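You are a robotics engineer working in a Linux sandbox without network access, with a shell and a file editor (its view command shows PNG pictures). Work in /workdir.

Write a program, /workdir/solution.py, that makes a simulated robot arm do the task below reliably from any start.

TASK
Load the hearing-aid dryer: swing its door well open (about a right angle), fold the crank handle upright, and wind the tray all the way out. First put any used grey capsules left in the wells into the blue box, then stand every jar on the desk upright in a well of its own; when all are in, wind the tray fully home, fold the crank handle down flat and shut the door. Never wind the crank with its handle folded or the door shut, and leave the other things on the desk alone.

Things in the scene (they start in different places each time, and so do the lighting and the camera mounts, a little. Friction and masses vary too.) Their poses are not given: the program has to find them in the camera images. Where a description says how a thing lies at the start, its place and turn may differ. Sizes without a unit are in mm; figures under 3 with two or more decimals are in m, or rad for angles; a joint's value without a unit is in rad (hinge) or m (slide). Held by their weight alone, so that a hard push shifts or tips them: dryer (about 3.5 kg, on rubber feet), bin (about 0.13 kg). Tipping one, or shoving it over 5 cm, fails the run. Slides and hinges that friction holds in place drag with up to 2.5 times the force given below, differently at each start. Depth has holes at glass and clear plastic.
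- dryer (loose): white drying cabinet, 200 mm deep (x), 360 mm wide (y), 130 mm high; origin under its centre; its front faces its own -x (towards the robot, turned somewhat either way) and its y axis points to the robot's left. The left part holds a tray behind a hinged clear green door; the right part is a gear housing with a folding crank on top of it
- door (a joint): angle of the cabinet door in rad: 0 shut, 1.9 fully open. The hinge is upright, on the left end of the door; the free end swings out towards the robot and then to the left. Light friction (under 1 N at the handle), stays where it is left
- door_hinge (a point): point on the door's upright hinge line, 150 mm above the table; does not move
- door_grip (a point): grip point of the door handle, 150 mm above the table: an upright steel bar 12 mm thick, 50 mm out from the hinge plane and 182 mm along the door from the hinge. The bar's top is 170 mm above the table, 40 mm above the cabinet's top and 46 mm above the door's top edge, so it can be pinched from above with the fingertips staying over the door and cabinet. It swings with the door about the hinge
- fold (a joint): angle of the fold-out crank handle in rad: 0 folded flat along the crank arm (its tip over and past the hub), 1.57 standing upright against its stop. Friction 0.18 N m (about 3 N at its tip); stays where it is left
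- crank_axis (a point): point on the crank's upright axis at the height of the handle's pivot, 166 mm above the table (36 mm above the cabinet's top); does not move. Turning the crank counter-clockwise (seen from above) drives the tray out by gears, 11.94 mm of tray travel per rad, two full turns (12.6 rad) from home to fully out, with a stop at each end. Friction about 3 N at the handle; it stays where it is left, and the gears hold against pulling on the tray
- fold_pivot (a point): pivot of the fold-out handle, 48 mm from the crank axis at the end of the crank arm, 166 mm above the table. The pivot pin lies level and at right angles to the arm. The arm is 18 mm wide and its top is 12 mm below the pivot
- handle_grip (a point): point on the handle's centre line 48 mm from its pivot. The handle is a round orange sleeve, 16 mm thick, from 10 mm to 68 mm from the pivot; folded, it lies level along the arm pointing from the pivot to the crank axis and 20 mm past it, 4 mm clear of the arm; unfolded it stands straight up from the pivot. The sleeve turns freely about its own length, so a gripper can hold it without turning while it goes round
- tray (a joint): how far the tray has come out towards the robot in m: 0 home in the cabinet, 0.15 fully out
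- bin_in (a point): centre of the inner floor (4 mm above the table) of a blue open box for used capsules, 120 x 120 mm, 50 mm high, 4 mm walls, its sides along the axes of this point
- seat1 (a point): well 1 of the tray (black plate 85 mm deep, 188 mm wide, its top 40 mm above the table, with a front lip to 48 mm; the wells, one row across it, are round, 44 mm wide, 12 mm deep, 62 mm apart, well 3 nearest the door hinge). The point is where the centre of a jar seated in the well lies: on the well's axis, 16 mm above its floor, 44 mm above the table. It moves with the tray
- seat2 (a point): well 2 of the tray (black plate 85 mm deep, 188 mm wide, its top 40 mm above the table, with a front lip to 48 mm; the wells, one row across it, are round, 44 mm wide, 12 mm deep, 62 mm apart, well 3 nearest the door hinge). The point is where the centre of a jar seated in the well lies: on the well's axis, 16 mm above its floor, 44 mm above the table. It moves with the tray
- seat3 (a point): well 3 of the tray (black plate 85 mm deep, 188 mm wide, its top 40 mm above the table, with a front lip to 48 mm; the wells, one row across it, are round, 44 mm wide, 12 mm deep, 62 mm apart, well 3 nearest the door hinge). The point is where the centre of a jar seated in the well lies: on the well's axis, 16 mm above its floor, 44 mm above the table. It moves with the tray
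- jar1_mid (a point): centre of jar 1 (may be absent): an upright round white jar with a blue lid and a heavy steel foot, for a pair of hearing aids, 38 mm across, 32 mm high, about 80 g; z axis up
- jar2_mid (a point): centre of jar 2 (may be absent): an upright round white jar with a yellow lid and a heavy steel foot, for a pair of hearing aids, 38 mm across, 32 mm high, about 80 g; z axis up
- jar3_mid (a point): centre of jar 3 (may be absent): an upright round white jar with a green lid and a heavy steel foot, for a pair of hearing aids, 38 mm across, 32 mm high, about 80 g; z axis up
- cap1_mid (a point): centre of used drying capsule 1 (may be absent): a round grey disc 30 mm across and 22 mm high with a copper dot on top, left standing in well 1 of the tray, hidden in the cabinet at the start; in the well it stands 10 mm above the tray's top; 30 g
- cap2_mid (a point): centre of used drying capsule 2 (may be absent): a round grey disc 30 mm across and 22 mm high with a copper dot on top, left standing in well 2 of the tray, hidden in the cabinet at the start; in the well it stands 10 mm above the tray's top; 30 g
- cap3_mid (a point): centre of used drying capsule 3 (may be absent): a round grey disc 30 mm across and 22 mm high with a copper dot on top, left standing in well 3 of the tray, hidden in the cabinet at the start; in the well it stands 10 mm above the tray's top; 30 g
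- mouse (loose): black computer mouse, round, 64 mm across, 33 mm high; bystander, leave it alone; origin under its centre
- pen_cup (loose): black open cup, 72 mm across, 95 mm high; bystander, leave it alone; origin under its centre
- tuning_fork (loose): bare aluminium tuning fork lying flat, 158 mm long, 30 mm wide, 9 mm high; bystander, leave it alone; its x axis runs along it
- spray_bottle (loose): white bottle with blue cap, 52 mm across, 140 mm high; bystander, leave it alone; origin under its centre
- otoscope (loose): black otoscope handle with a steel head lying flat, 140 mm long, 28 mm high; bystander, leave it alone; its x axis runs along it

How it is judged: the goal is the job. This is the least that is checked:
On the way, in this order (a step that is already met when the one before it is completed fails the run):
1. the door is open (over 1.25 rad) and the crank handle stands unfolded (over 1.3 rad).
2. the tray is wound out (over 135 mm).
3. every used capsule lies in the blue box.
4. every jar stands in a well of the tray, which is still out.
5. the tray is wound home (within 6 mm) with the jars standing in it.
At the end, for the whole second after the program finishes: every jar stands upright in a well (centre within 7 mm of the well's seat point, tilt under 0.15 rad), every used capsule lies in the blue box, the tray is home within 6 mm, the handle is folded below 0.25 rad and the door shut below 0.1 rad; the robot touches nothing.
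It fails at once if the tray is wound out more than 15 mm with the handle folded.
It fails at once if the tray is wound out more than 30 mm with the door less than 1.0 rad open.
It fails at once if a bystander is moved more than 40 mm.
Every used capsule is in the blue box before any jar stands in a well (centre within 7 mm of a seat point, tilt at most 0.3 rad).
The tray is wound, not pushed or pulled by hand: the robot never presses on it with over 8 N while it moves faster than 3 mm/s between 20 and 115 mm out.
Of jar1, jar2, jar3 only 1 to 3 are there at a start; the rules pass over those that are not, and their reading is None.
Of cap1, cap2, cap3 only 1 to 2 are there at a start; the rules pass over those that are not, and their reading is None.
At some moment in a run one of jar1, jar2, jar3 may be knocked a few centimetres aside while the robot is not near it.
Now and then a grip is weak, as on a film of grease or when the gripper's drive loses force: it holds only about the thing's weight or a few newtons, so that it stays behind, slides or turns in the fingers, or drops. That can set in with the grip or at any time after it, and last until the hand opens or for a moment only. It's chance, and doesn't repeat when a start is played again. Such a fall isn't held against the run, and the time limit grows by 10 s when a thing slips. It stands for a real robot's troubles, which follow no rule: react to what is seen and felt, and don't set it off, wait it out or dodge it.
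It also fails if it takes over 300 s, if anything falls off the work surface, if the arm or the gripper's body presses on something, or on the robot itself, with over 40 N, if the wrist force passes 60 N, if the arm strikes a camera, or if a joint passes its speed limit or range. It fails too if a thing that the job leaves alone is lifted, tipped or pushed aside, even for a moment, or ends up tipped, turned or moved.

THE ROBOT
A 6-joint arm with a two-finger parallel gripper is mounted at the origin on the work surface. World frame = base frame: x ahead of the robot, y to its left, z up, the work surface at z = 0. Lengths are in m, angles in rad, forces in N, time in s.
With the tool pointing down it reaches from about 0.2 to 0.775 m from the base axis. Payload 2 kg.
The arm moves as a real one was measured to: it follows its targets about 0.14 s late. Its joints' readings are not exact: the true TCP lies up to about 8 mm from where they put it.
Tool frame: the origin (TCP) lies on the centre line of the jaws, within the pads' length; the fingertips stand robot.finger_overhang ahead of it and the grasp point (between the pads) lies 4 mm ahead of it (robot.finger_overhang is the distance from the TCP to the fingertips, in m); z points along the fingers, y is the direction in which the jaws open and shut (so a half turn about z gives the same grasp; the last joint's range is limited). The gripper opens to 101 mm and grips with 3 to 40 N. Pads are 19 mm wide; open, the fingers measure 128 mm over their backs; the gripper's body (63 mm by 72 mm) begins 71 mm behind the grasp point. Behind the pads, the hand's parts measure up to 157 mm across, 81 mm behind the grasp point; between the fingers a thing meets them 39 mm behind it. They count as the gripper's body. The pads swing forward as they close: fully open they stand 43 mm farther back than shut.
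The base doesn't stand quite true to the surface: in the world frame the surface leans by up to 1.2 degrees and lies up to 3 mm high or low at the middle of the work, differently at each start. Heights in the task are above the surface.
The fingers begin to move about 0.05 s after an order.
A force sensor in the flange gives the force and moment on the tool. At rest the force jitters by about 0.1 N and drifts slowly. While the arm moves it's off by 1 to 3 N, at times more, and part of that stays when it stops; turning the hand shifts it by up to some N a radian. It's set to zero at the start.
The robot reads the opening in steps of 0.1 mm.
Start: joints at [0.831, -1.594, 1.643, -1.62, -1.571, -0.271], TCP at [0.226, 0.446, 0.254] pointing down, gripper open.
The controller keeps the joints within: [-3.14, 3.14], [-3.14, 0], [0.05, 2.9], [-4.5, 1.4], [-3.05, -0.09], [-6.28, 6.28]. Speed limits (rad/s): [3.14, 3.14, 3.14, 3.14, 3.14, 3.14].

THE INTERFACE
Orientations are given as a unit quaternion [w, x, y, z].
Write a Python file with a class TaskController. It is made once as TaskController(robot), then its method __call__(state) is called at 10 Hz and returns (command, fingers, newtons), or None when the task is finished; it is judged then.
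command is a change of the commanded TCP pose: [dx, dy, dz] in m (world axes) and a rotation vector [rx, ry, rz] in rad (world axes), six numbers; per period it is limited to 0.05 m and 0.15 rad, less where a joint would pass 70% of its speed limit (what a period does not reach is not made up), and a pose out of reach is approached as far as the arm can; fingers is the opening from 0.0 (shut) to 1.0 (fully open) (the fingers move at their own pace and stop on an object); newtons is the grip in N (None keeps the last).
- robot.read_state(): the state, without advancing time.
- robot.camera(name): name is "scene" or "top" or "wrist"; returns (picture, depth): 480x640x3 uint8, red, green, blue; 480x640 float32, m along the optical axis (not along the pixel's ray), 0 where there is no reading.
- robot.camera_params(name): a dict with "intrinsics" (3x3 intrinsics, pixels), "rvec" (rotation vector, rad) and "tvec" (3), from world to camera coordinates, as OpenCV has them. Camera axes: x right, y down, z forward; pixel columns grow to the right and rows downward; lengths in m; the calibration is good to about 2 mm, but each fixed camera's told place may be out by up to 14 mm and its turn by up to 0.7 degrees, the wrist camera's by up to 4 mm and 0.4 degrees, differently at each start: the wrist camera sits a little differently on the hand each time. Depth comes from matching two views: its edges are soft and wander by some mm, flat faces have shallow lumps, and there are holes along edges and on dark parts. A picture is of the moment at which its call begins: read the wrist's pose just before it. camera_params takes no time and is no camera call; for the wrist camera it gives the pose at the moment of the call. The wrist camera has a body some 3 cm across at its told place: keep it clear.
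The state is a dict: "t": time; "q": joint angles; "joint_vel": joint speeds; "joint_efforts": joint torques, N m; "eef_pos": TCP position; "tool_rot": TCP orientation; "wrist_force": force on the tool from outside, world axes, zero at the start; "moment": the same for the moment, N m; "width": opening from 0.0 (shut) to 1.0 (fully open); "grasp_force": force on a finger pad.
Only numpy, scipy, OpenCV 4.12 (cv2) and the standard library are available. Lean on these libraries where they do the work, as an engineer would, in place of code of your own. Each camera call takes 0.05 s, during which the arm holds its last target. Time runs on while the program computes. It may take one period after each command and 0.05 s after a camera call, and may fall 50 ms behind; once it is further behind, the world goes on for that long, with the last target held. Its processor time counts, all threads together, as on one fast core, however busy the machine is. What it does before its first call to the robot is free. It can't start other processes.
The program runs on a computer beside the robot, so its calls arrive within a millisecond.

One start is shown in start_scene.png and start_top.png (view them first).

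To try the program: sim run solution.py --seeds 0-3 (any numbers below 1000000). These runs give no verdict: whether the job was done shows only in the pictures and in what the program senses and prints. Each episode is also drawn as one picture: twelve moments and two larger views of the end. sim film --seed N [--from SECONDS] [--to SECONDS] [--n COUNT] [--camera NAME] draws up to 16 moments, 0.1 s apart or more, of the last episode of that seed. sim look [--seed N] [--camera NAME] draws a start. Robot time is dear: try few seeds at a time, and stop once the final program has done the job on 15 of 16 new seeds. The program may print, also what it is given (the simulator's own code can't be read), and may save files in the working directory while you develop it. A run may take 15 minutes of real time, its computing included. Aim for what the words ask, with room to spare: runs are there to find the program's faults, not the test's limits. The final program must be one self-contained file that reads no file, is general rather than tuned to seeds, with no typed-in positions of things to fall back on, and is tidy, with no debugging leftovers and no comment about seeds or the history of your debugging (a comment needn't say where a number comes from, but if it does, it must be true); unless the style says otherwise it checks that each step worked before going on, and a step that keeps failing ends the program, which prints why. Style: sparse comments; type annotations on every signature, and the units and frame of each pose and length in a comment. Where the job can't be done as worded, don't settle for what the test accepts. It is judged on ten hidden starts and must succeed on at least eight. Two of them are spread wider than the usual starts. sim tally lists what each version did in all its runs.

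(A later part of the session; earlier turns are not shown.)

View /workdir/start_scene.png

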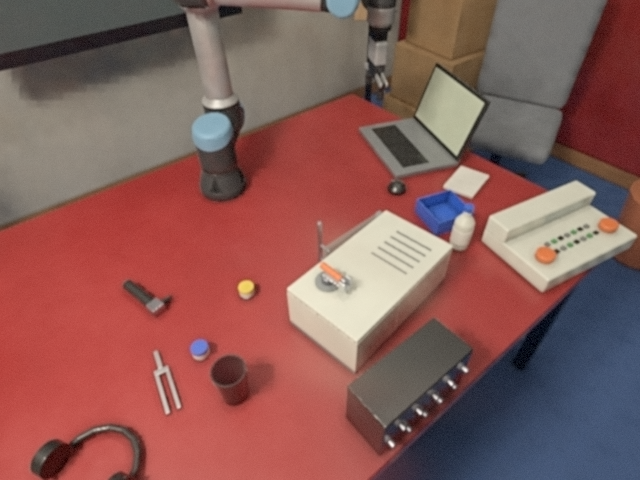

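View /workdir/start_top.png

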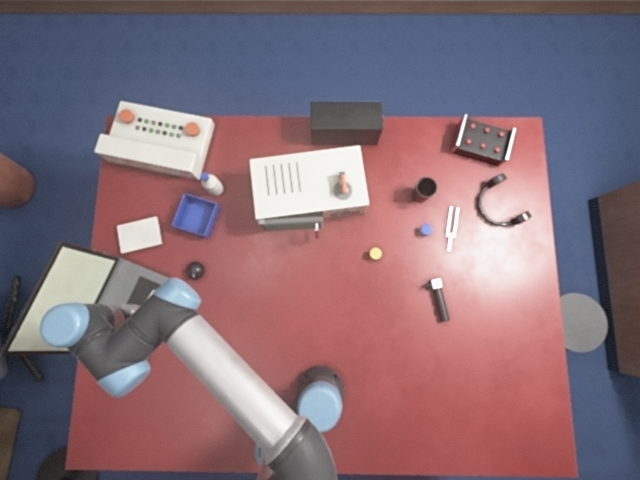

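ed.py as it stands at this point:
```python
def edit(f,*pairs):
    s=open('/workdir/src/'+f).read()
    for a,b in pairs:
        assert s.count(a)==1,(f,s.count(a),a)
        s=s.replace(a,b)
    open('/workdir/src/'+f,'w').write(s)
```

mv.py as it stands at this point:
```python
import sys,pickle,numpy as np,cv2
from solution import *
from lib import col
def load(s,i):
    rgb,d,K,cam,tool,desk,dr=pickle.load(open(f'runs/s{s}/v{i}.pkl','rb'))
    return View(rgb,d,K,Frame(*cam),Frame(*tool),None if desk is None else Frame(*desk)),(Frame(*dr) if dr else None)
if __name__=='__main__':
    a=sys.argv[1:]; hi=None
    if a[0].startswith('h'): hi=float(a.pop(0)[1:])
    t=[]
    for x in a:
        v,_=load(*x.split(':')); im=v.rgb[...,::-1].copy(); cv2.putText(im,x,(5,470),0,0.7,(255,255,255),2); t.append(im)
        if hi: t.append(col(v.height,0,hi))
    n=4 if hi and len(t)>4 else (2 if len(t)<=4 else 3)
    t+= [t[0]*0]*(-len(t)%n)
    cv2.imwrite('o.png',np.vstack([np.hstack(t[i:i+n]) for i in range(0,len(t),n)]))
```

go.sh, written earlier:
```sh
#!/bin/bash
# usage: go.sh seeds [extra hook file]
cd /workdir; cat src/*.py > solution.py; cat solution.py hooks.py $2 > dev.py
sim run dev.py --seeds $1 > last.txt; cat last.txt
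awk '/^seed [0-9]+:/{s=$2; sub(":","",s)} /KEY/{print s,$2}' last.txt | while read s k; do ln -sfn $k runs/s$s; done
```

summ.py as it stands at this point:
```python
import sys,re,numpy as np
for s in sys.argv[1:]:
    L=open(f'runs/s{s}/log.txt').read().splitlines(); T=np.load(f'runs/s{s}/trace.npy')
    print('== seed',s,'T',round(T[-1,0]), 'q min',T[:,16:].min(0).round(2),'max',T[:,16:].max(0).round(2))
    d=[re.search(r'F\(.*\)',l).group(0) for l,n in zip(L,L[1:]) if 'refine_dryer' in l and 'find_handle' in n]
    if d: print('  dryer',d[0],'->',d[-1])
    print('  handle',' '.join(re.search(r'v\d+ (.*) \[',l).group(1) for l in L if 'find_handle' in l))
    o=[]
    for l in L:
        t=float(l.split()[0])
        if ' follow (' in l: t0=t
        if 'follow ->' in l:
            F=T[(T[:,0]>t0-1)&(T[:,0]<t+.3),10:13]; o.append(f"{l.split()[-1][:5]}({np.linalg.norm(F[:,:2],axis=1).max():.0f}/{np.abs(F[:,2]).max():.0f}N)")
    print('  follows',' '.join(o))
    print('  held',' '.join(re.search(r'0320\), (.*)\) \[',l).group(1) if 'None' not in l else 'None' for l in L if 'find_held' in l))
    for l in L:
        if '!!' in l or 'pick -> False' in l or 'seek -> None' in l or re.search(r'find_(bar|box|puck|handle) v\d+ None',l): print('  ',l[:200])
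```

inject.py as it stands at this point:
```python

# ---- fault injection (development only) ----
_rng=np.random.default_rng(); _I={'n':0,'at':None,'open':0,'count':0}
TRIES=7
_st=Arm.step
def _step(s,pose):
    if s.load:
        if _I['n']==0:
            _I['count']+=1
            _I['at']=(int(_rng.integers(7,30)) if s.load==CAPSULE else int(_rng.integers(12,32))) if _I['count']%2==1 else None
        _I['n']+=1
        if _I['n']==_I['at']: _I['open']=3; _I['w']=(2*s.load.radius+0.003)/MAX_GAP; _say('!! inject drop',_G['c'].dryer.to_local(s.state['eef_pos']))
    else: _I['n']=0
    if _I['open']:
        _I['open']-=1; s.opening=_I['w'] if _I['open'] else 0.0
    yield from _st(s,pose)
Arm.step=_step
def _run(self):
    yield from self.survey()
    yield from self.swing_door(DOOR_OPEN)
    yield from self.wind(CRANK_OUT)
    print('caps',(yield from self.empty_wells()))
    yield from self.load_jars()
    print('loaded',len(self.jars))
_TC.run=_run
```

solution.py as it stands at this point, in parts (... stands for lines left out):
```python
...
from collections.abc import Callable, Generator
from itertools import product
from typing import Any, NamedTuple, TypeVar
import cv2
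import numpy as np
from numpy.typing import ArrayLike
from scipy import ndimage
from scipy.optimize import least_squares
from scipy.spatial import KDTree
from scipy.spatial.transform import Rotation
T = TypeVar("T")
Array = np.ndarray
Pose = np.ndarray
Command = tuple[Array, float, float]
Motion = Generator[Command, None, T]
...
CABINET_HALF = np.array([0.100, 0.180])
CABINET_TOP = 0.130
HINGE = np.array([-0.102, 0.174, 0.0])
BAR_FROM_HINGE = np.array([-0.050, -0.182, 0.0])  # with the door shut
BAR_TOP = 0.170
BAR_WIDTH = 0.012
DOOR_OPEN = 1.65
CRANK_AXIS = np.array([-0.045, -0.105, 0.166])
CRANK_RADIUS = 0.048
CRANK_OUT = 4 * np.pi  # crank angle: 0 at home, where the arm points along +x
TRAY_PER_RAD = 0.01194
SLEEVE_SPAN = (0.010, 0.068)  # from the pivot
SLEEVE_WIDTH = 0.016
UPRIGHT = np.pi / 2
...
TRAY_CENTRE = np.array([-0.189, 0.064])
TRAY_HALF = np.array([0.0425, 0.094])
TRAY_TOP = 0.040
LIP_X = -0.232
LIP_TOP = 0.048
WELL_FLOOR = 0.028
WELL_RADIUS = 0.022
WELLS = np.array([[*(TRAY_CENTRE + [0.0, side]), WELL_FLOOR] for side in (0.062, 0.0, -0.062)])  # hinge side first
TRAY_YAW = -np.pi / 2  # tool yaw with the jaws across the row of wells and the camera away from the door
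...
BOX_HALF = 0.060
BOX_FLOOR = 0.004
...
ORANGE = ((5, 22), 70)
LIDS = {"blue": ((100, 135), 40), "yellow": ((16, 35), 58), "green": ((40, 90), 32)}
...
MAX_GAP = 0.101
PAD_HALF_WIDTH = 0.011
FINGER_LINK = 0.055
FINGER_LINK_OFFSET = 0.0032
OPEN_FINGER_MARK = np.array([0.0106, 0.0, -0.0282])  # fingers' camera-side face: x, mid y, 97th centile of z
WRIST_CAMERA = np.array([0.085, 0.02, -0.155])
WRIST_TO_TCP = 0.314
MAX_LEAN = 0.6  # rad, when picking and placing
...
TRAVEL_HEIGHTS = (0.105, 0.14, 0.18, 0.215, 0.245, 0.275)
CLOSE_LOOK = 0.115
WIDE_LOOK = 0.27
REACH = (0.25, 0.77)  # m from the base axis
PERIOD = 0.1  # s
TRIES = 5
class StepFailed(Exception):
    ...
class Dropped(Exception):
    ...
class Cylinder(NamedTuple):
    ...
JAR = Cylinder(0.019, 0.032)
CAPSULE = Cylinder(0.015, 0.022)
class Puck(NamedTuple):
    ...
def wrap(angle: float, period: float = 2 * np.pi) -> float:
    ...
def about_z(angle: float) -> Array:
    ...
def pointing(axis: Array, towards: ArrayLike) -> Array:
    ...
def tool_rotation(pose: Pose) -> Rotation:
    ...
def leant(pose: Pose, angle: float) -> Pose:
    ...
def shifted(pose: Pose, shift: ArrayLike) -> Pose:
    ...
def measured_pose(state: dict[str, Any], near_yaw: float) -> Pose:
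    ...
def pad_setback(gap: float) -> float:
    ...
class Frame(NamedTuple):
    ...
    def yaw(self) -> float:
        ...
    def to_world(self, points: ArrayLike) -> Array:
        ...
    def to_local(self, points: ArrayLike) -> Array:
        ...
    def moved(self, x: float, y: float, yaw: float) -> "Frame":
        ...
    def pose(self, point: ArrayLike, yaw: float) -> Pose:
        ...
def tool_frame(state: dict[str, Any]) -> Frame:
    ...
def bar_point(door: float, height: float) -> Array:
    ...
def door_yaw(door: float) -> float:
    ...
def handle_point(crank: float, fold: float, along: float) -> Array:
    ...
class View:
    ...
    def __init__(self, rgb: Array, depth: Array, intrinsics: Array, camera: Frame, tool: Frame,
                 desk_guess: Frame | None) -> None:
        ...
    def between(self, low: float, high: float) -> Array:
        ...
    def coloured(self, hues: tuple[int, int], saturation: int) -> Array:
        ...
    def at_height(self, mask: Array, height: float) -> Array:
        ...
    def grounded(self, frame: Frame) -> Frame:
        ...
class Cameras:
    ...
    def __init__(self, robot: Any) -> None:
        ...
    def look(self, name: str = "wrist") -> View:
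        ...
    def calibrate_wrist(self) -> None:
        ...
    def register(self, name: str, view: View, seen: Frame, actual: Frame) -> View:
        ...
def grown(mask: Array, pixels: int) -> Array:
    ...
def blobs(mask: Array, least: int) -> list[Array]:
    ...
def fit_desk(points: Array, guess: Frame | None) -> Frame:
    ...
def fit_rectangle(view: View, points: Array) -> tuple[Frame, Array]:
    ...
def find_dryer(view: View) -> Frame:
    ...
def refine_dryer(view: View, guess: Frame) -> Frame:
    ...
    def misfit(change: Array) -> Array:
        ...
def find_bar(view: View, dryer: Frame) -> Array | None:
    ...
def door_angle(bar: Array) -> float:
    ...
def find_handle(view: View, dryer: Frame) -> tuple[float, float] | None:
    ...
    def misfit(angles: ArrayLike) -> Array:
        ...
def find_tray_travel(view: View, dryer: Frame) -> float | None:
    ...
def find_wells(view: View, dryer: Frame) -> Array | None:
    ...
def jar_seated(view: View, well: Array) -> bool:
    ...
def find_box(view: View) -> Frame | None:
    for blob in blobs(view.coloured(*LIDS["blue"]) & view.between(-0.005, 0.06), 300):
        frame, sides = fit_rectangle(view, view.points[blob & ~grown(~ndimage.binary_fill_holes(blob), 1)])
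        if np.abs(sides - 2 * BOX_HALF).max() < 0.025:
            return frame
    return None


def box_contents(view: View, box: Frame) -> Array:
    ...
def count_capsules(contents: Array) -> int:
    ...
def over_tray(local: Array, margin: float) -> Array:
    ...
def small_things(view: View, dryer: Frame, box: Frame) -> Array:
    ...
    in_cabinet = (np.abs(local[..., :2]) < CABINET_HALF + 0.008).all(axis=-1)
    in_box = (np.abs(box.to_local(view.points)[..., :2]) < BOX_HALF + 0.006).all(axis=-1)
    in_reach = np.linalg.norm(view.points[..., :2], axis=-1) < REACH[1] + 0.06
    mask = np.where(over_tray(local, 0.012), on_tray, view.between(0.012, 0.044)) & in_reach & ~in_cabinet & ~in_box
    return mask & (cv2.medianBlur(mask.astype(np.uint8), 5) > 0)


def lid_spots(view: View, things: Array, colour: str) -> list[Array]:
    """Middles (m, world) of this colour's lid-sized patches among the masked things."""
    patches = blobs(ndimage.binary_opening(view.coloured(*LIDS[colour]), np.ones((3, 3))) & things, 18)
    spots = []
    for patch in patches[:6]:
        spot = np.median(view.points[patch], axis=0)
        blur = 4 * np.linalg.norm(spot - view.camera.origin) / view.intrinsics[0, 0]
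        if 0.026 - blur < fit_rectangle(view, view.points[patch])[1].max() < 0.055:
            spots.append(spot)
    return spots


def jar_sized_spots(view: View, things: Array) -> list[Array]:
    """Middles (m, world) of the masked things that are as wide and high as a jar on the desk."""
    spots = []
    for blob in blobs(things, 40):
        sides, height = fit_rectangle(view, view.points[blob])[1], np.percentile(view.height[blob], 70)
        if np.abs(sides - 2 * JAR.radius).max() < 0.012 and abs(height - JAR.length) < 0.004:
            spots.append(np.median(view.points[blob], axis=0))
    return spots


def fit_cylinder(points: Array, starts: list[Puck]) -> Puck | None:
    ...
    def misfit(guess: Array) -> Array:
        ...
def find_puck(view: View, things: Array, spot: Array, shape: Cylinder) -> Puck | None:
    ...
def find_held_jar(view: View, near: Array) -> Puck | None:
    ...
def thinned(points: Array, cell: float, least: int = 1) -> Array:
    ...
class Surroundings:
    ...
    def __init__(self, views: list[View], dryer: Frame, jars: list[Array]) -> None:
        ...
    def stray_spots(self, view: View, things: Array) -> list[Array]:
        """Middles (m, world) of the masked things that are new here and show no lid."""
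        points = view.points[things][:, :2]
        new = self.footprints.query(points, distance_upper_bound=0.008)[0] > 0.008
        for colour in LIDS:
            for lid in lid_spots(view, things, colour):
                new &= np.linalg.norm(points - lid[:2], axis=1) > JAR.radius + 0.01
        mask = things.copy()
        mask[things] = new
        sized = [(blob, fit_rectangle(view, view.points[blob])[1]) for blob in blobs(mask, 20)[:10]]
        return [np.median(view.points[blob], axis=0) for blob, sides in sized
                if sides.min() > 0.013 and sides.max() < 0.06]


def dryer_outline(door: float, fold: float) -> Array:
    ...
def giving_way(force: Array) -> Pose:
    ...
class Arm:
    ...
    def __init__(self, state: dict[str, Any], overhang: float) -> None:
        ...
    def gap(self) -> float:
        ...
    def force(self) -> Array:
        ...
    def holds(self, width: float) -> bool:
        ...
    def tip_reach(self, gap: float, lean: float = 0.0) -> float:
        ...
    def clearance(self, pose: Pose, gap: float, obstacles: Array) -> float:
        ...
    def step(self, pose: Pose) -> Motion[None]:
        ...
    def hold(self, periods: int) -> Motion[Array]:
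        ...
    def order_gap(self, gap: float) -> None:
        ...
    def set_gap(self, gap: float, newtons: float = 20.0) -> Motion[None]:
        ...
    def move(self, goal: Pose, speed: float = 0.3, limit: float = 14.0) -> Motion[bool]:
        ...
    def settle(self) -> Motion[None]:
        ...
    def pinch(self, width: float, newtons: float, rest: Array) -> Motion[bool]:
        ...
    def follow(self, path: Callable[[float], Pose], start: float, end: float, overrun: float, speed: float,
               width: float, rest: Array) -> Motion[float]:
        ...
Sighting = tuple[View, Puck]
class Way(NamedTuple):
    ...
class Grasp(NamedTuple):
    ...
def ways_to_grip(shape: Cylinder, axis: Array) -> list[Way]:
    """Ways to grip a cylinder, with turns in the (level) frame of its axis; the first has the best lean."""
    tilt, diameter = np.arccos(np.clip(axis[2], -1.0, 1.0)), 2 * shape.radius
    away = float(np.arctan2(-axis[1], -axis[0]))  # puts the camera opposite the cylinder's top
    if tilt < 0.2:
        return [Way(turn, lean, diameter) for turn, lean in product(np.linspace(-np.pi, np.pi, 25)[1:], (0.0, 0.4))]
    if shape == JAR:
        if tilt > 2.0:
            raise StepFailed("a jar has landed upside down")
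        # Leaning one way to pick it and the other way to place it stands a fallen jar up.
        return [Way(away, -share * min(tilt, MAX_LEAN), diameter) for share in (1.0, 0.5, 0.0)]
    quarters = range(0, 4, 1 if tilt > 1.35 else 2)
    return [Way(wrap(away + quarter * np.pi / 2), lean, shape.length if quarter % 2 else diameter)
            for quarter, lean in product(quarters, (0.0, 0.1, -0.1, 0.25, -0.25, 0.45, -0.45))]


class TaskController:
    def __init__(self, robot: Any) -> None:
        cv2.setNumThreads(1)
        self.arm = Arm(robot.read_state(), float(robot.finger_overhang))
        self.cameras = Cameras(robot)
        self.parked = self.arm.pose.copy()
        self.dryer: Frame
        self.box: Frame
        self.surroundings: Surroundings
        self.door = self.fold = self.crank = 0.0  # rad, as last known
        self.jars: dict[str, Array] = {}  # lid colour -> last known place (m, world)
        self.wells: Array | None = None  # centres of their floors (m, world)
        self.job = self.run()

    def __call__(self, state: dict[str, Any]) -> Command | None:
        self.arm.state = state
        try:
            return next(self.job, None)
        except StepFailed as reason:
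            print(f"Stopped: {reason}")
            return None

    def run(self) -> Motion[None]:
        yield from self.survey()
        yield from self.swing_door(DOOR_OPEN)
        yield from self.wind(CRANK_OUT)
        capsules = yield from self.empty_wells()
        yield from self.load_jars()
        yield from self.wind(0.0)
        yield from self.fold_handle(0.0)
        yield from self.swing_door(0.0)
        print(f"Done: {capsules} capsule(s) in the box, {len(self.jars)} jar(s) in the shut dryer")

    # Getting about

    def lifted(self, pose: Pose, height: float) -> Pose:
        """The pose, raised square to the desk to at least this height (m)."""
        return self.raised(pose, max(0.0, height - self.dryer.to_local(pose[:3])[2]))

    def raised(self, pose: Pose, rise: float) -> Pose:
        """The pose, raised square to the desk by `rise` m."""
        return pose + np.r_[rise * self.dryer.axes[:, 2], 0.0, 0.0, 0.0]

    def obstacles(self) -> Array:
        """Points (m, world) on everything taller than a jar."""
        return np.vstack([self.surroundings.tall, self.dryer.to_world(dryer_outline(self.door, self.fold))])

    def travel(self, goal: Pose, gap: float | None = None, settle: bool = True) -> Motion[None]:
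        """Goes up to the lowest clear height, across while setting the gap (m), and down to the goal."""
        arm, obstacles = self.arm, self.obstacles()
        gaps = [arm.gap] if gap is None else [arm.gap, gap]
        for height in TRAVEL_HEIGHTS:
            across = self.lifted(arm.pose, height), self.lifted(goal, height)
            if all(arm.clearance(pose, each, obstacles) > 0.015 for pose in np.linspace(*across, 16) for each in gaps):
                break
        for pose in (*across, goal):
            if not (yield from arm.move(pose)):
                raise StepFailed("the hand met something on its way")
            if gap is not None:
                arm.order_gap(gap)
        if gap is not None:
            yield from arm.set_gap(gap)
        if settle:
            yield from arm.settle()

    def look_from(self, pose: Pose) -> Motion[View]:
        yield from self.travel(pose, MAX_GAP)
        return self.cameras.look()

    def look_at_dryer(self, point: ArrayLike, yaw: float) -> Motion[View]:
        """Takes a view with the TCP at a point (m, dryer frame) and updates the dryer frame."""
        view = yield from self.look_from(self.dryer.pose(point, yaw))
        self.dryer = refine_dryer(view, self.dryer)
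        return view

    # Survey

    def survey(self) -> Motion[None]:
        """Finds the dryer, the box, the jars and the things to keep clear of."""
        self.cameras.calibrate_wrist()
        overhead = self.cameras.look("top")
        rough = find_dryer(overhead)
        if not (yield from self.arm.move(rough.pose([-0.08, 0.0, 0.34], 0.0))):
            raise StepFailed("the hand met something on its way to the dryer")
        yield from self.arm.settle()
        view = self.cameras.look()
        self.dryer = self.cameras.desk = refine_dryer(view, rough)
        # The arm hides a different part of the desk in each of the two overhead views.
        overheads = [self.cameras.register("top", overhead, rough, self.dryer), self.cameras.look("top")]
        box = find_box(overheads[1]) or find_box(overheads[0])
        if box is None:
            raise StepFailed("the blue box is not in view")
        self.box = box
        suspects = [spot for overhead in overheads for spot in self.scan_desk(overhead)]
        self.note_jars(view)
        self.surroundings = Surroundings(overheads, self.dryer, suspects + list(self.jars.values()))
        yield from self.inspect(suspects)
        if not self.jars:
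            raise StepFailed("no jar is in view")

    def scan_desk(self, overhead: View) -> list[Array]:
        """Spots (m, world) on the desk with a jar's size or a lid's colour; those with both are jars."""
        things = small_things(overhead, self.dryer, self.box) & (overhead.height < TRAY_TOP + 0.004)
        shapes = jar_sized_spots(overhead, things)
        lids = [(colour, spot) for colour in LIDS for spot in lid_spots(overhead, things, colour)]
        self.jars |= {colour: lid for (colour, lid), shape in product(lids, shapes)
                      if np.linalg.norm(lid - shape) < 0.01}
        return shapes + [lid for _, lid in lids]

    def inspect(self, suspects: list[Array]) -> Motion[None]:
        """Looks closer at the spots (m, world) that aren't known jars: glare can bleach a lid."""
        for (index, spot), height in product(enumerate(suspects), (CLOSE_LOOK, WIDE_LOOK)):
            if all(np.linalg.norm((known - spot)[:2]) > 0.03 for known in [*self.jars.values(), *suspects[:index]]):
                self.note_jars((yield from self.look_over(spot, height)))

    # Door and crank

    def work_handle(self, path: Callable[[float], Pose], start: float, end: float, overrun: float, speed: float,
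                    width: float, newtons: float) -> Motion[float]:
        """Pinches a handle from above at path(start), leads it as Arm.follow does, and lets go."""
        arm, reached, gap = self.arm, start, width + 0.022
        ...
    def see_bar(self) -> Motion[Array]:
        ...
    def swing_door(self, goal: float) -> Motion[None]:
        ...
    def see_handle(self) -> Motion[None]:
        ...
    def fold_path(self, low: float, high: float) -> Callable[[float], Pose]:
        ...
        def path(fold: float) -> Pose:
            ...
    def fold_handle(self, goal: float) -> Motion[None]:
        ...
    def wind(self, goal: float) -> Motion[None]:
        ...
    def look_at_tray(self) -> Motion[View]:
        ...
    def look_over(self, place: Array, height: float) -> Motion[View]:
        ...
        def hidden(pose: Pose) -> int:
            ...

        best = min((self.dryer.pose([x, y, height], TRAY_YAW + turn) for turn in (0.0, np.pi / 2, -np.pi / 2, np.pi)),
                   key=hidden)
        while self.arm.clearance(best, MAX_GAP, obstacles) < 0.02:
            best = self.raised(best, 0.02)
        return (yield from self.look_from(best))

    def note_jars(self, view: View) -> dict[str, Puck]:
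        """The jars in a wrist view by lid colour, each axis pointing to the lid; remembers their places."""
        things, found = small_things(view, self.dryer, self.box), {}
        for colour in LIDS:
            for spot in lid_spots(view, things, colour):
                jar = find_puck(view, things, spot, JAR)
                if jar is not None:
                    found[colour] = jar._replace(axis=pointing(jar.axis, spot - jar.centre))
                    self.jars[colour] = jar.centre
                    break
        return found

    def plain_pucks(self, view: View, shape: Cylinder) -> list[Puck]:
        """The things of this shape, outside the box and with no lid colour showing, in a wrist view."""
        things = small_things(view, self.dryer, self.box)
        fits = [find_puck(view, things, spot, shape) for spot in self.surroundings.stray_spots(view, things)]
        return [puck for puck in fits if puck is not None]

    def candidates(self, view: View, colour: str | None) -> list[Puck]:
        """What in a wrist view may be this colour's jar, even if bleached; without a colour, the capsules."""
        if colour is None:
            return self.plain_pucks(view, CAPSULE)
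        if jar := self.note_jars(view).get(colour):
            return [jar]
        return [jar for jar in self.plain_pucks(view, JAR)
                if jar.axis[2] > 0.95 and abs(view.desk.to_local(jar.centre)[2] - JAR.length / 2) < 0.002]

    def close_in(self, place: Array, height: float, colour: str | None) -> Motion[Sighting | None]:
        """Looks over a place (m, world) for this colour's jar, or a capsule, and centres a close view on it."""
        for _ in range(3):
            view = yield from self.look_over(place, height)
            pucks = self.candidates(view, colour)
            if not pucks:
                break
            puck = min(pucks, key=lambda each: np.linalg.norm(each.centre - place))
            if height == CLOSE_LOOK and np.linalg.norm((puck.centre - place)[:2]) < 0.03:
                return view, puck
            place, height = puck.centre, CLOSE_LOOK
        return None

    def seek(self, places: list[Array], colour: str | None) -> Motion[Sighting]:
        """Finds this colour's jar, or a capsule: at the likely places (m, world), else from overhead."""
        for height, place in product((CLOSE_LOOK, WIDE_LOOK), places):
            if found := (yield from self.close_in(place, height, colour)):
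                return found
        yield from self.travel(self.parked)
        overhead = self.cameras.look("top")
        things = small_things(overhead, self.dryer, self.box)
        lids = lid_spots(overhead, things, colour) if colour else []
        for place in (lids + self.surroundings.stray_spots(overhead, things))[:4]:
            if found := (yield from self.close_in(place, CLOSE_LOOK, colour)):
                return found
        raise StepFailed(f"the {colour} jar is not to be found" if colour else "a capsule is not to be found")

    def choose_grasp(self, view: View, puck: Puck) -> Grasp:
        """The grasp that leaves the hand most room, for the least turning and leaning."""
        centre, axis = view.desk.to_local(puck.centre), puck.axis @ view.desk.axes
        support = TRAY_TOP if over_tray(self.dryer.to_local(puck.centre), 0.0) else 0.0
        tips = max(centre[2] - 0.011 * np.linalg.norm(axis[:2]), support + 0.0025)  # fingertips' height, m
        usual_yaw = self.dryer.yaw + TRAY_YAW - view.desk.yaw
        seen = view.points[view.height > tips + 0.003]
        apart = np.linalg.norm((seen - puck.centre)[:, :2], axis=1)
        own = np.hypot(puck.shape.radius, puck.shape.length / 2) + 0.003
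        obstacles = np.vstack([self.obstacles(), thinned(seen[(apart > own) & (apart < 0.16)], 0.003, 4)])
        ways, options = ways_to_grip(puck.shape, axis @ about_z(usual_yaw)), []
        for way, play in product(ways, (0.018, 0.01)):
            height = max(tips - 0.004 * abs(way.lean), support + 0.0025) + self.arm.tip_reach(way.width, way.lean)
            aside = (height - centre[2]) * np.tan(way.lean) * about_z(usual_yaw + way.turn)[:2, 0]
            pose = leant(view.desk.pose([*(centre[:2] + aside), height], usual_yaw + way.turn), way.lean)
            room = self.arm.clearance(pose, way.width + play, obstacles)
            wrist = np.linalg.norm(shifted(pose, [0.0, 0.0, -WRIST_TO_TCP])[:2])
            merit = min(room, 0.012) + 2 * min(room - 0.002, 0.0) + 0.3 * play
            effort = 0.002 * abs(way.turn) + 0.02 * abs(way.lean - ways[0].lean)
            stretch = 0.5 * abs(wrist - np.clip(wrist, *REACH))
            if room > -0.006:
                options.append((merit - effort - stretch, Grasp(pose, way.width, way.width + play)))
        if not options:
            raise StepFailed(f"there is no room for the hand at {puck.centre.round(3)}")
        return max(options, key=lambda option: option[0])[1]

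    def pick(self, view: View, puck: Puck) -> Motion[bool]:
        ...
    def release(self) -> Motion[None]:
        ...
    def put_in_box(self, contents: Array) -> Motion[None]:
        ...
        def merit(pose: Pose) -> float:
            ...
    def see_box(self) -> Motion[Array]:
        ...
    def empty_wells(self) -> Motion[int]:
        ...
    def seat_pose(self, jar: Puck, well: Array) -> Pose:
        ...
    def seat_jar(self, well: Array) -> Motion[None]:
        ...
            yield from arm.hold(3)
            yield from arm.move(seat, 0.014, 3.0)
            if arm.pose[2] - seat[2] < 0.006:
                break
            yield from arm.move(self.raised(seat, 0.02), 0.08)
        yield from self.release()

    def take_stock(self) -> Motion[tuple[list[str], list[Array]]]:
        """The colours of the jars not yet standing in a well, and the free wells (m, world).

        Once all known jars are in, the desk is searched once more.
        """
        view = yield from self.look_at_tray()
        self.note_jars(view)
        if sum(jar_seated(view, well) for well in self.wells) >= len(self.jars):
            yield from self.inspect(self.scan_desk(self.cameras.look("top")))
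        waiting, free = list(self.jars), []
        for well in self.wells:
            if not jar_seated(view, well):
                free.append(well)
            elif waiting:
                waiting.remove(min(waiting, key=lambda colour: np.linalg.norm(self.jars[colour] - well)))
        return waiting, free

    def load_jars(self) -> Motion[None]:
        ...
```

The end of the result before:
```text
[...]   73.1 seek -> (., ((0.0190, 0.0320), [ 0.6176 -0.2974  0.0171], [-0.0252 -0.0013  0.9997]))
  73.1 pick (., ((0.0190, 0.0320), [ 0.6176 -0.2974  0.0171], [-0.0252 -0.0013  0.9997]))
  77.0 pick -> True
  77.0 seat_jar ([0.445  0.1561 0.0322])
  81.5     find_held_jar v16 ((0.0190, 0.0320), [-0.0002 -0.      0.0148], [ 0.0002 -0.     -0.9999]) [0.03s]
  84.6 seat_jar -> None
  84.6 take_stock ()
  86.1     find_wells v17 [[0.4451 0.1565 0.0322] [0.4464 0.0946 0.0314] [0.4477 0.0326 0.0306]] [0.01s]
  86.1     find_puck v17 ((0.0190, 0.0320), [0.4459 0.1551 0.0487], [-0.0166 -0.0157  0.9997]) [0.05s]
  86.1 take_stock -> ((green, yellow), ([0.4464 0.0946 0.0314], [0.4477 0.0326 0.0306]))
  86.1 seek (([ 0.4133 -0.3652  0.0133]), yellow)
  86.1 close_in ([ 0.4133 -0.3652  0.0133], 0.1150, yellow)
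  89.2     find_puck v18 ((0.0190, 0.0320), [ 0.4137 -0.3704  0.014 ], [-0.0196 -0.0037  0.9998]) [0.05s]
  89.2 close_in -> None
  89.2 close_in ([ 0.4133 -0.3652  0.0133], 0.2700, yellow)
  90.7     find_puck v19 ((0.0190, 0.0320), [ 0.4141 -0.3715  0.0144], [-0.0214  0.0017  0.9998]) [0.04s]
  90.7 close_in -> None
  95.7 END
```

```bash
cd /workdir; python3 - <<'E'
from ed import edit
def cut(f,a,b,new):
    s=open('src/'+f).read(); i=s.index(a); j=s.index(b,i) if b else len(s); open('src/'+f,'w').write(s[:i]+new+s[j:])
cut('c_things.py','def lid_spots(','def jar_sized_spots(','''def distinct(spots: list[Array]) -> list[Array]:
    """The spots (m, world) that are not on the same jar as an earlier one."""
    return [spot for index, spot in enumerate(spots) if not near_any(spot, spots[:index], 0.025)]


def near_any(spot: Array, others: list[Array], distance: float) -> bool:
    """Whether a spot lies within a level distance (m) of any of the others (m, world)."""
    return any(np.linalg.norm((spot - other)[:2]) < distance for other in others)


def lid_spots(view: View, things: Array) -> list[Array]:
    """Middles (m, world) of the patches of a lid's colour and size among the masked things."""
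    spots = []
    for colour in LID_COLOURS:
        for patch in blobs(ndimage.binary_opening(view.coloured(*colour), np.ones((3, 3))) & things, 18)[:6]:
            spot = np.median(view.points[patch], axis=0)
            blur = 4 * np.linalg.norm(spot - view.camera.origin) / view.intrinsics[0, 0]
            if 0.026 - blur < fit_rectangle(view, view.points[patch])[1].max() < 0.055:
                spots.append(spot)
    return distinct(sorted(spots, key=lambda spot: -spot[2]))


''')
edit('c_things.py',('LIDS["blue"]','BLUE'),('''        for colour in LIDS:
            for lid in lid_spots(view, things, colour):
                new &= np.linalg.norm(points - lid[:2], axis=1) > JAR.radius + 0.01
''','''        for lid in lid_spots(view, things):
            new &= np.linalg.norm(points - lid[:2], axis=1) > JAR.radius + 0.01
'''))
cut('a_base.py','LIDS = {','\n\n# Hand','''BLUE = ((100, 135), 40)
YELLOW = ((16, 35), 58)
GREEN = ((40, 90), 32)
LID_COLOURS = (BLUE, YELLOW, GREEN)''')
cut('e_task.py','        suspects = [spot for overhead','    # Door and crank','''        scans = [self.scan_desk(overhead) for overhead in overheads]
        self.jar_places = distinct([spot for spots, _ in scans for spot in spots])
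        self.jar_count = max(1, *(count for _, count in scans))
        if not self.jar_places:
            raise StepFailed("no jar is in view")
        self.surroundings = Surroundings(overheads, self.dryer, self.jar_places)

    def scan_desk(self, overhead: View) -> tuple[list[Array], int]:
        """Spots (m, world) on the desk with a jar's size or a lid's colour, and how many have both."""
        things = small_things(overhead, self.dryer, self.box) & (overhead.height < TRAY_TOP + 0.004)
        shapes, lids = jar_sized_spots(overhead, things), lid_spots(overhead, things)
        return distinct(shapes + lids), sum(near_any(shape, lids, 0.01) for shape in shapes)

''')
cut('e_task.py','    def note_jars(','    def choose_grasp(','''    def plain_pucks(self, view: View, shape: Cylinder) -> list[Puck]:
        """The things of this shape on the tray or the desk that show no lid colour in a wrist view."""
        things, pucks = small_things(view, self.dryer, self.box), []
        for spot in self.surroundings.stray_spots(view, things):
            if puck := find_puck(view, things, spot, shape):
                below_centre = shape.length / 2 * puck.axis[2] + shape.radius * np.linalg.norm(puck.axis[:2])
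                on_desk = abs(view.desk.to_local(puck.centre)[2] - below_centre) < 0.003
                if on_desk or over_tray(self.dryer.to_local(puck.centre), 0.015):
                    pucks.append(puck)
        return pucks

    def loose_jars(self, view: View) -> list[Puck]:
        """The jars in a wrist view that are not yet in a well, each axis pointing to the lid."""
        things = small_things(view, self.dryer, self.box)
        jars = [jar._replace(axis=pointing(jar.axis, lid - jar.centre))
                for lid in lid_spots(view, things) if (jar := find_puck(view, things, lid, JAR))]
        jars += [jar for jar in self.plain_pucks(view, JAR) if jar.axis[2] > 0.95]  # glare can bleach a lid
        return [jar for jar in jars if not near_any(jar.centre, self.filled, 0.015)]

    def close_in(self, place: Array, height: float, shape: Cylinder) -> Motion[Sighting | None]:
        """Looks from a height (m) over a place (m, world) and centres a close view on the nearest puck."""
        for _ in range(3):
            view = yield from self.look_over(place, height)
            pucks = self.loose_jars(view) if shape == JAR else self.plain_pucks(view, shape)
            if not pucks:
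                break
            puck = min(pucks, key=lambda each: np.linalg.norm(each.centre - place))
            if height == CLOSE_LOOK and near_any(puck.centre, [place], 0.03):
                return view, puck
            place, height = puck.centre, CLOSE_LOOK
        return None

    def seek(self, places: list[Array], shape: Cylinder) -> Motion[Sighting]:
        """Finds a missing jar or capsule: at the likely places (m, world), else from overhead."""
        for height, place in product((CLOSE_LOOK, WIDE_LOOK), places):
            if found := (yield from self.close_in(place, height, shape)):
                return found
        yield from self.travel(self.parked)
        overhead = self.cameras.look("top")
        things = small_things(overhead, self.dryer, self.box)
        spots = (lid_spots(overhead, things) if shape == JAR else []) + self.surroundings.stray_spots(overhead, things)
        for place in [spot for spot in spots if not near_any(spot, self.filled, 0.02)][:4]:
            if found := (yield from self.close_in(place, CLOSE_LOOK, shape)):
                return found
        raise StepFailed(f"a {'jar' if shape == JAR else 'capsule'} is not to be found")

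''')
cut('e_task.py','    def take_stock(',None,'''    def next_jar(self, lost_at: list[Array]) -> Motion[Sighting | None]:
        """Finds a jar yet to be loaded, if there is one; `lost_at` are places of slips (m, world)."""
        while self.jar_places:
            if found := (yield from self.close_in(self.jar_places.pop(0), CLOSE_LOOK, JAR)):
                return found
        for place in self.scan_desk(self.cameras.look("top"))[0]:
            if found := (yield from self.close_in(place, CLOSE_LOOK, JAR)):
                return found
        if len(self.filled) < self.jar_count:
            return (yield from self.seek(lost_at[:1], JAR))
        return None

    def load_jars(self) -> Motion[None]:
        """Stands every jar in a well, from the hinge side on, so that none is carried over another."""
        self.jar_places.sort(key=lambda place: np.linalg.norm(place - self.wells[0]))
        lost_at: list[Array] = []
        for _ in range(len(WELLS) + TRIES):
            view = yield from self.look_at_tray()
            self.filled = [well for well in self.wells if jar_seated(view, well)]
            free = [well for well in self.wells if not near_any(well, self.filled, WELL_RADIUS)]
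            found = (yield from self.next_jar(lost_at)) if free else None
            if not found:
                return
            self.jar_count = max(self.jar_count, len(self.filled) + 1)
            try:
                if (yield from self.pick(*found)):
                    yield from self.seat_jar(free[0])
                else:
                    self.jar_places.insert(0, found[1].centre)
            except Dropped:
                print("A jar slipped from the fingers")
                lost_at.insert(0, np.array(self.arm.state["eef_pos"]))
                self.jar_places.insert(0, lost_at[0])
        raise StepFailed("a jar could not be stood in a well")
''')
edit('e_task.py',('''            found = (yield from self.next_jar(lost_at)) if free else None
''','''            self.jar_places[:0] = [jar.centre for jar in self.loose_jars(view)
                                   if over_tray(self.dryer.to_local(jar.centre), 0.0)]
            found = (yield from self.next_jar(lost_at)) if free else None
'''),
('''        self.jars: dict[str, Array] = {}  # lid colour -> last known place (m, world)
''','''        self.jar_places: list[Array] = []  # where to look for jars (m, world)
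        self.jar_count = 0  # there are at least so many
'''),
('''        self.job = self.run()''','''        self.filled: list[Array] = []  # the wells in which a jar stands
        self.job = self.run()'''),
("{len(self.jars)} jar(s)","{len(self.filled)} jar(s)"))
E
cat src/*.py > solution.py; awk 'length>120{print FILENAME":"FNR": "length}' solution.py; wc -l src/*.py; grep -n 'LIDS\|self.jars\b\|note_jars' solution.py
cat > v12.py <<'E'
from mv import *
import re
# replay the saved views through the new jar finder
for s in (100,101,102,103,201):
    tops=[load(s,3)[0],load(s,4)[0]]
    c=TaskController.__new__(TaskController); c.dryer=load(s,5)[1]; c.box=find_box(tops[1]); c.filled=[]
    sc=[c.scan_desk(t) for t in tops]; P=distinct([p for x,_ in sc for p in x]); c.surroundings=Surroundings(tops,c.dryer,P)
    o=[]
    for n in sorted(set(map(int,re.findall(r'find_(?:puck|wells) v(\d+)',open(f'runs/s{s}/log.txt').read())))):
        if n>5: v,c.dryer=load(s,n); o.append(f'v{n}:{len(c.plain_pucks(v,CAPSULE))}c{len(c.loose_jars(v))}j')
    print(s,len(P),[n for _,n in sc],*o)
E
python3 v12.py
sed -i "s/2\*s.load.radius+0.003/s.load+0.003/; s/int(_rng.integers(7,30)) if s.load==CAPSULE else/None if s.load<0.035 else/; s/len(self.jars)/len(self.filled)/" inject.py; time ./go.sh 200-201 inject.py; python3 summ.py 200 201
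```

```text
  198 src/a_base.py
  190 src/b_view.py
  198 src/c_things.py
  148 src/d_arm.py
  480 src/e_task.py
 1214 total
100 2 [2, 0] v11:1c1j v13:0c0j v14:0c0j v15:0c2j v17:0c1j v18:0c1j v19:0c1j v20:0c1j v23:0c2j
101 2 [2, 1] v11:2c2j v13:1c1j v15:0c0j v16:0c0j v17:0c2j v19:0c1j v20:0c1j v22:0c2j
102 2 [1, 1] v12:2c2j v14:1c1j v16:0c0j v17:0c0j v18:0c1j v20:0c1j v21:0c1j v22:0c1j v24:0c2j
103 2 [2, 0] v11:2c2j v13:1c1j v15:0c0j v16:0c0j v17:0c1j v19:0c1j v20:0c1j v21:0c1j v23:0c2j
201 2 [2, 2] v11:1c1j v13:0c0j v14:0c0j v15:0c2j v17:0c1j v18:0c1j v19:0c1j
seed 200: ran (147.2 s, 2.5 s of it while the program computed)
  peaks (forces smoothed over 0.04 s; joint_speed as a share of its limit): {'wrist_N': 7.62, 'joint_speed': 0.59}
  printed:
    KEY 14573
    caps 2
    A jar slipped from the fingers
    A jar slipped from the fingers
    loaded 3
seed 201: ran (113.94 s, 1.89 s of it while the program computed)
  peaks (forces smoothed over 0.04 s; joint_speed as a share of its limit): {'wrist_N': 8.05, 'joint_speed': 0.53}
  printed:
    KEY 489093
    caps 1
    A jar slipped from the fingers
    loaded 2
seed 200 drawn, picture: /workdir/pics/film_40_200.png
seed 201 drawn, picture: /workdir/pics/film_40_201.png
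2 run
== seed 200 T 146 q min [-1.09 -1.79  1.02 -2.82 -1.6  -1.43] max [ 0.83 -0.88  2.24 -1.2  -1.03  3.42]
  dryer F([ 0.6641 -0.0025  0.0117],-0.1273) -> F([ 0.6647 -0.0022  0.0117],-0.1264)
  handle (-0.0280, 0.0539) (-0.0371, 0.8305) (-0.0138, 1.5492) (-0.0112, 1.5389)
  follows 1.654(6/2N) 0.801(6/5N) 1.549(5/6N) 12.63(8/4N)
  held [-0.0004 -0.      0.015 ], [ 0.0044 -0.     -0.9999] [ 0.0009 -0.      0.0085], [-0.8113  0.     -0.5842]
     89.7 !! inject drop [-0.1887  0.0682  0.1056]
    119.0 !! inject drop [-0.1882 -0.3711  0.105 ]
    142.8 !! contact [ 0.4757  0.0249  0.0693  0.5926 -0.1088 -1.6972] goal [ 0.4757  0.0251  0.0669  0.5931 -0.1088 -1.6972] [-0.243   0.9119 -0.7318]
== seed 201 T 112 q min [-0.99 -1.91  1.04 -2.74 -1.62 -1.57] max [ 0.83 -1.03  2.25 -1.33 -1.22  2.03]
  dryer F([0.6399 0.0336 0.0048],0.0219) -> F([0.6403 0.0334 0.0049],0.0213)
  handle (-0.0050, 0.0447) (-0.0257, 0.8329) (-0.0029, 1.5384) (0.0004, 1.5444)
  follows 1.650(3/6N) 0.798(5/5N) 1.550(6/7N) 12.64(9/4N)
  held [-0.0004  0.      0.0149], [ 0.0047 -0.     -1.    ] [-0.0001  0.      0.015 ], [-0.0042  0.     -1.    ]
     95.2 !! inject drop [-0.2275 -0.3205  0.1054]

real	1m57.434s
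user	0m0.038s
sys	0m0.009s
```

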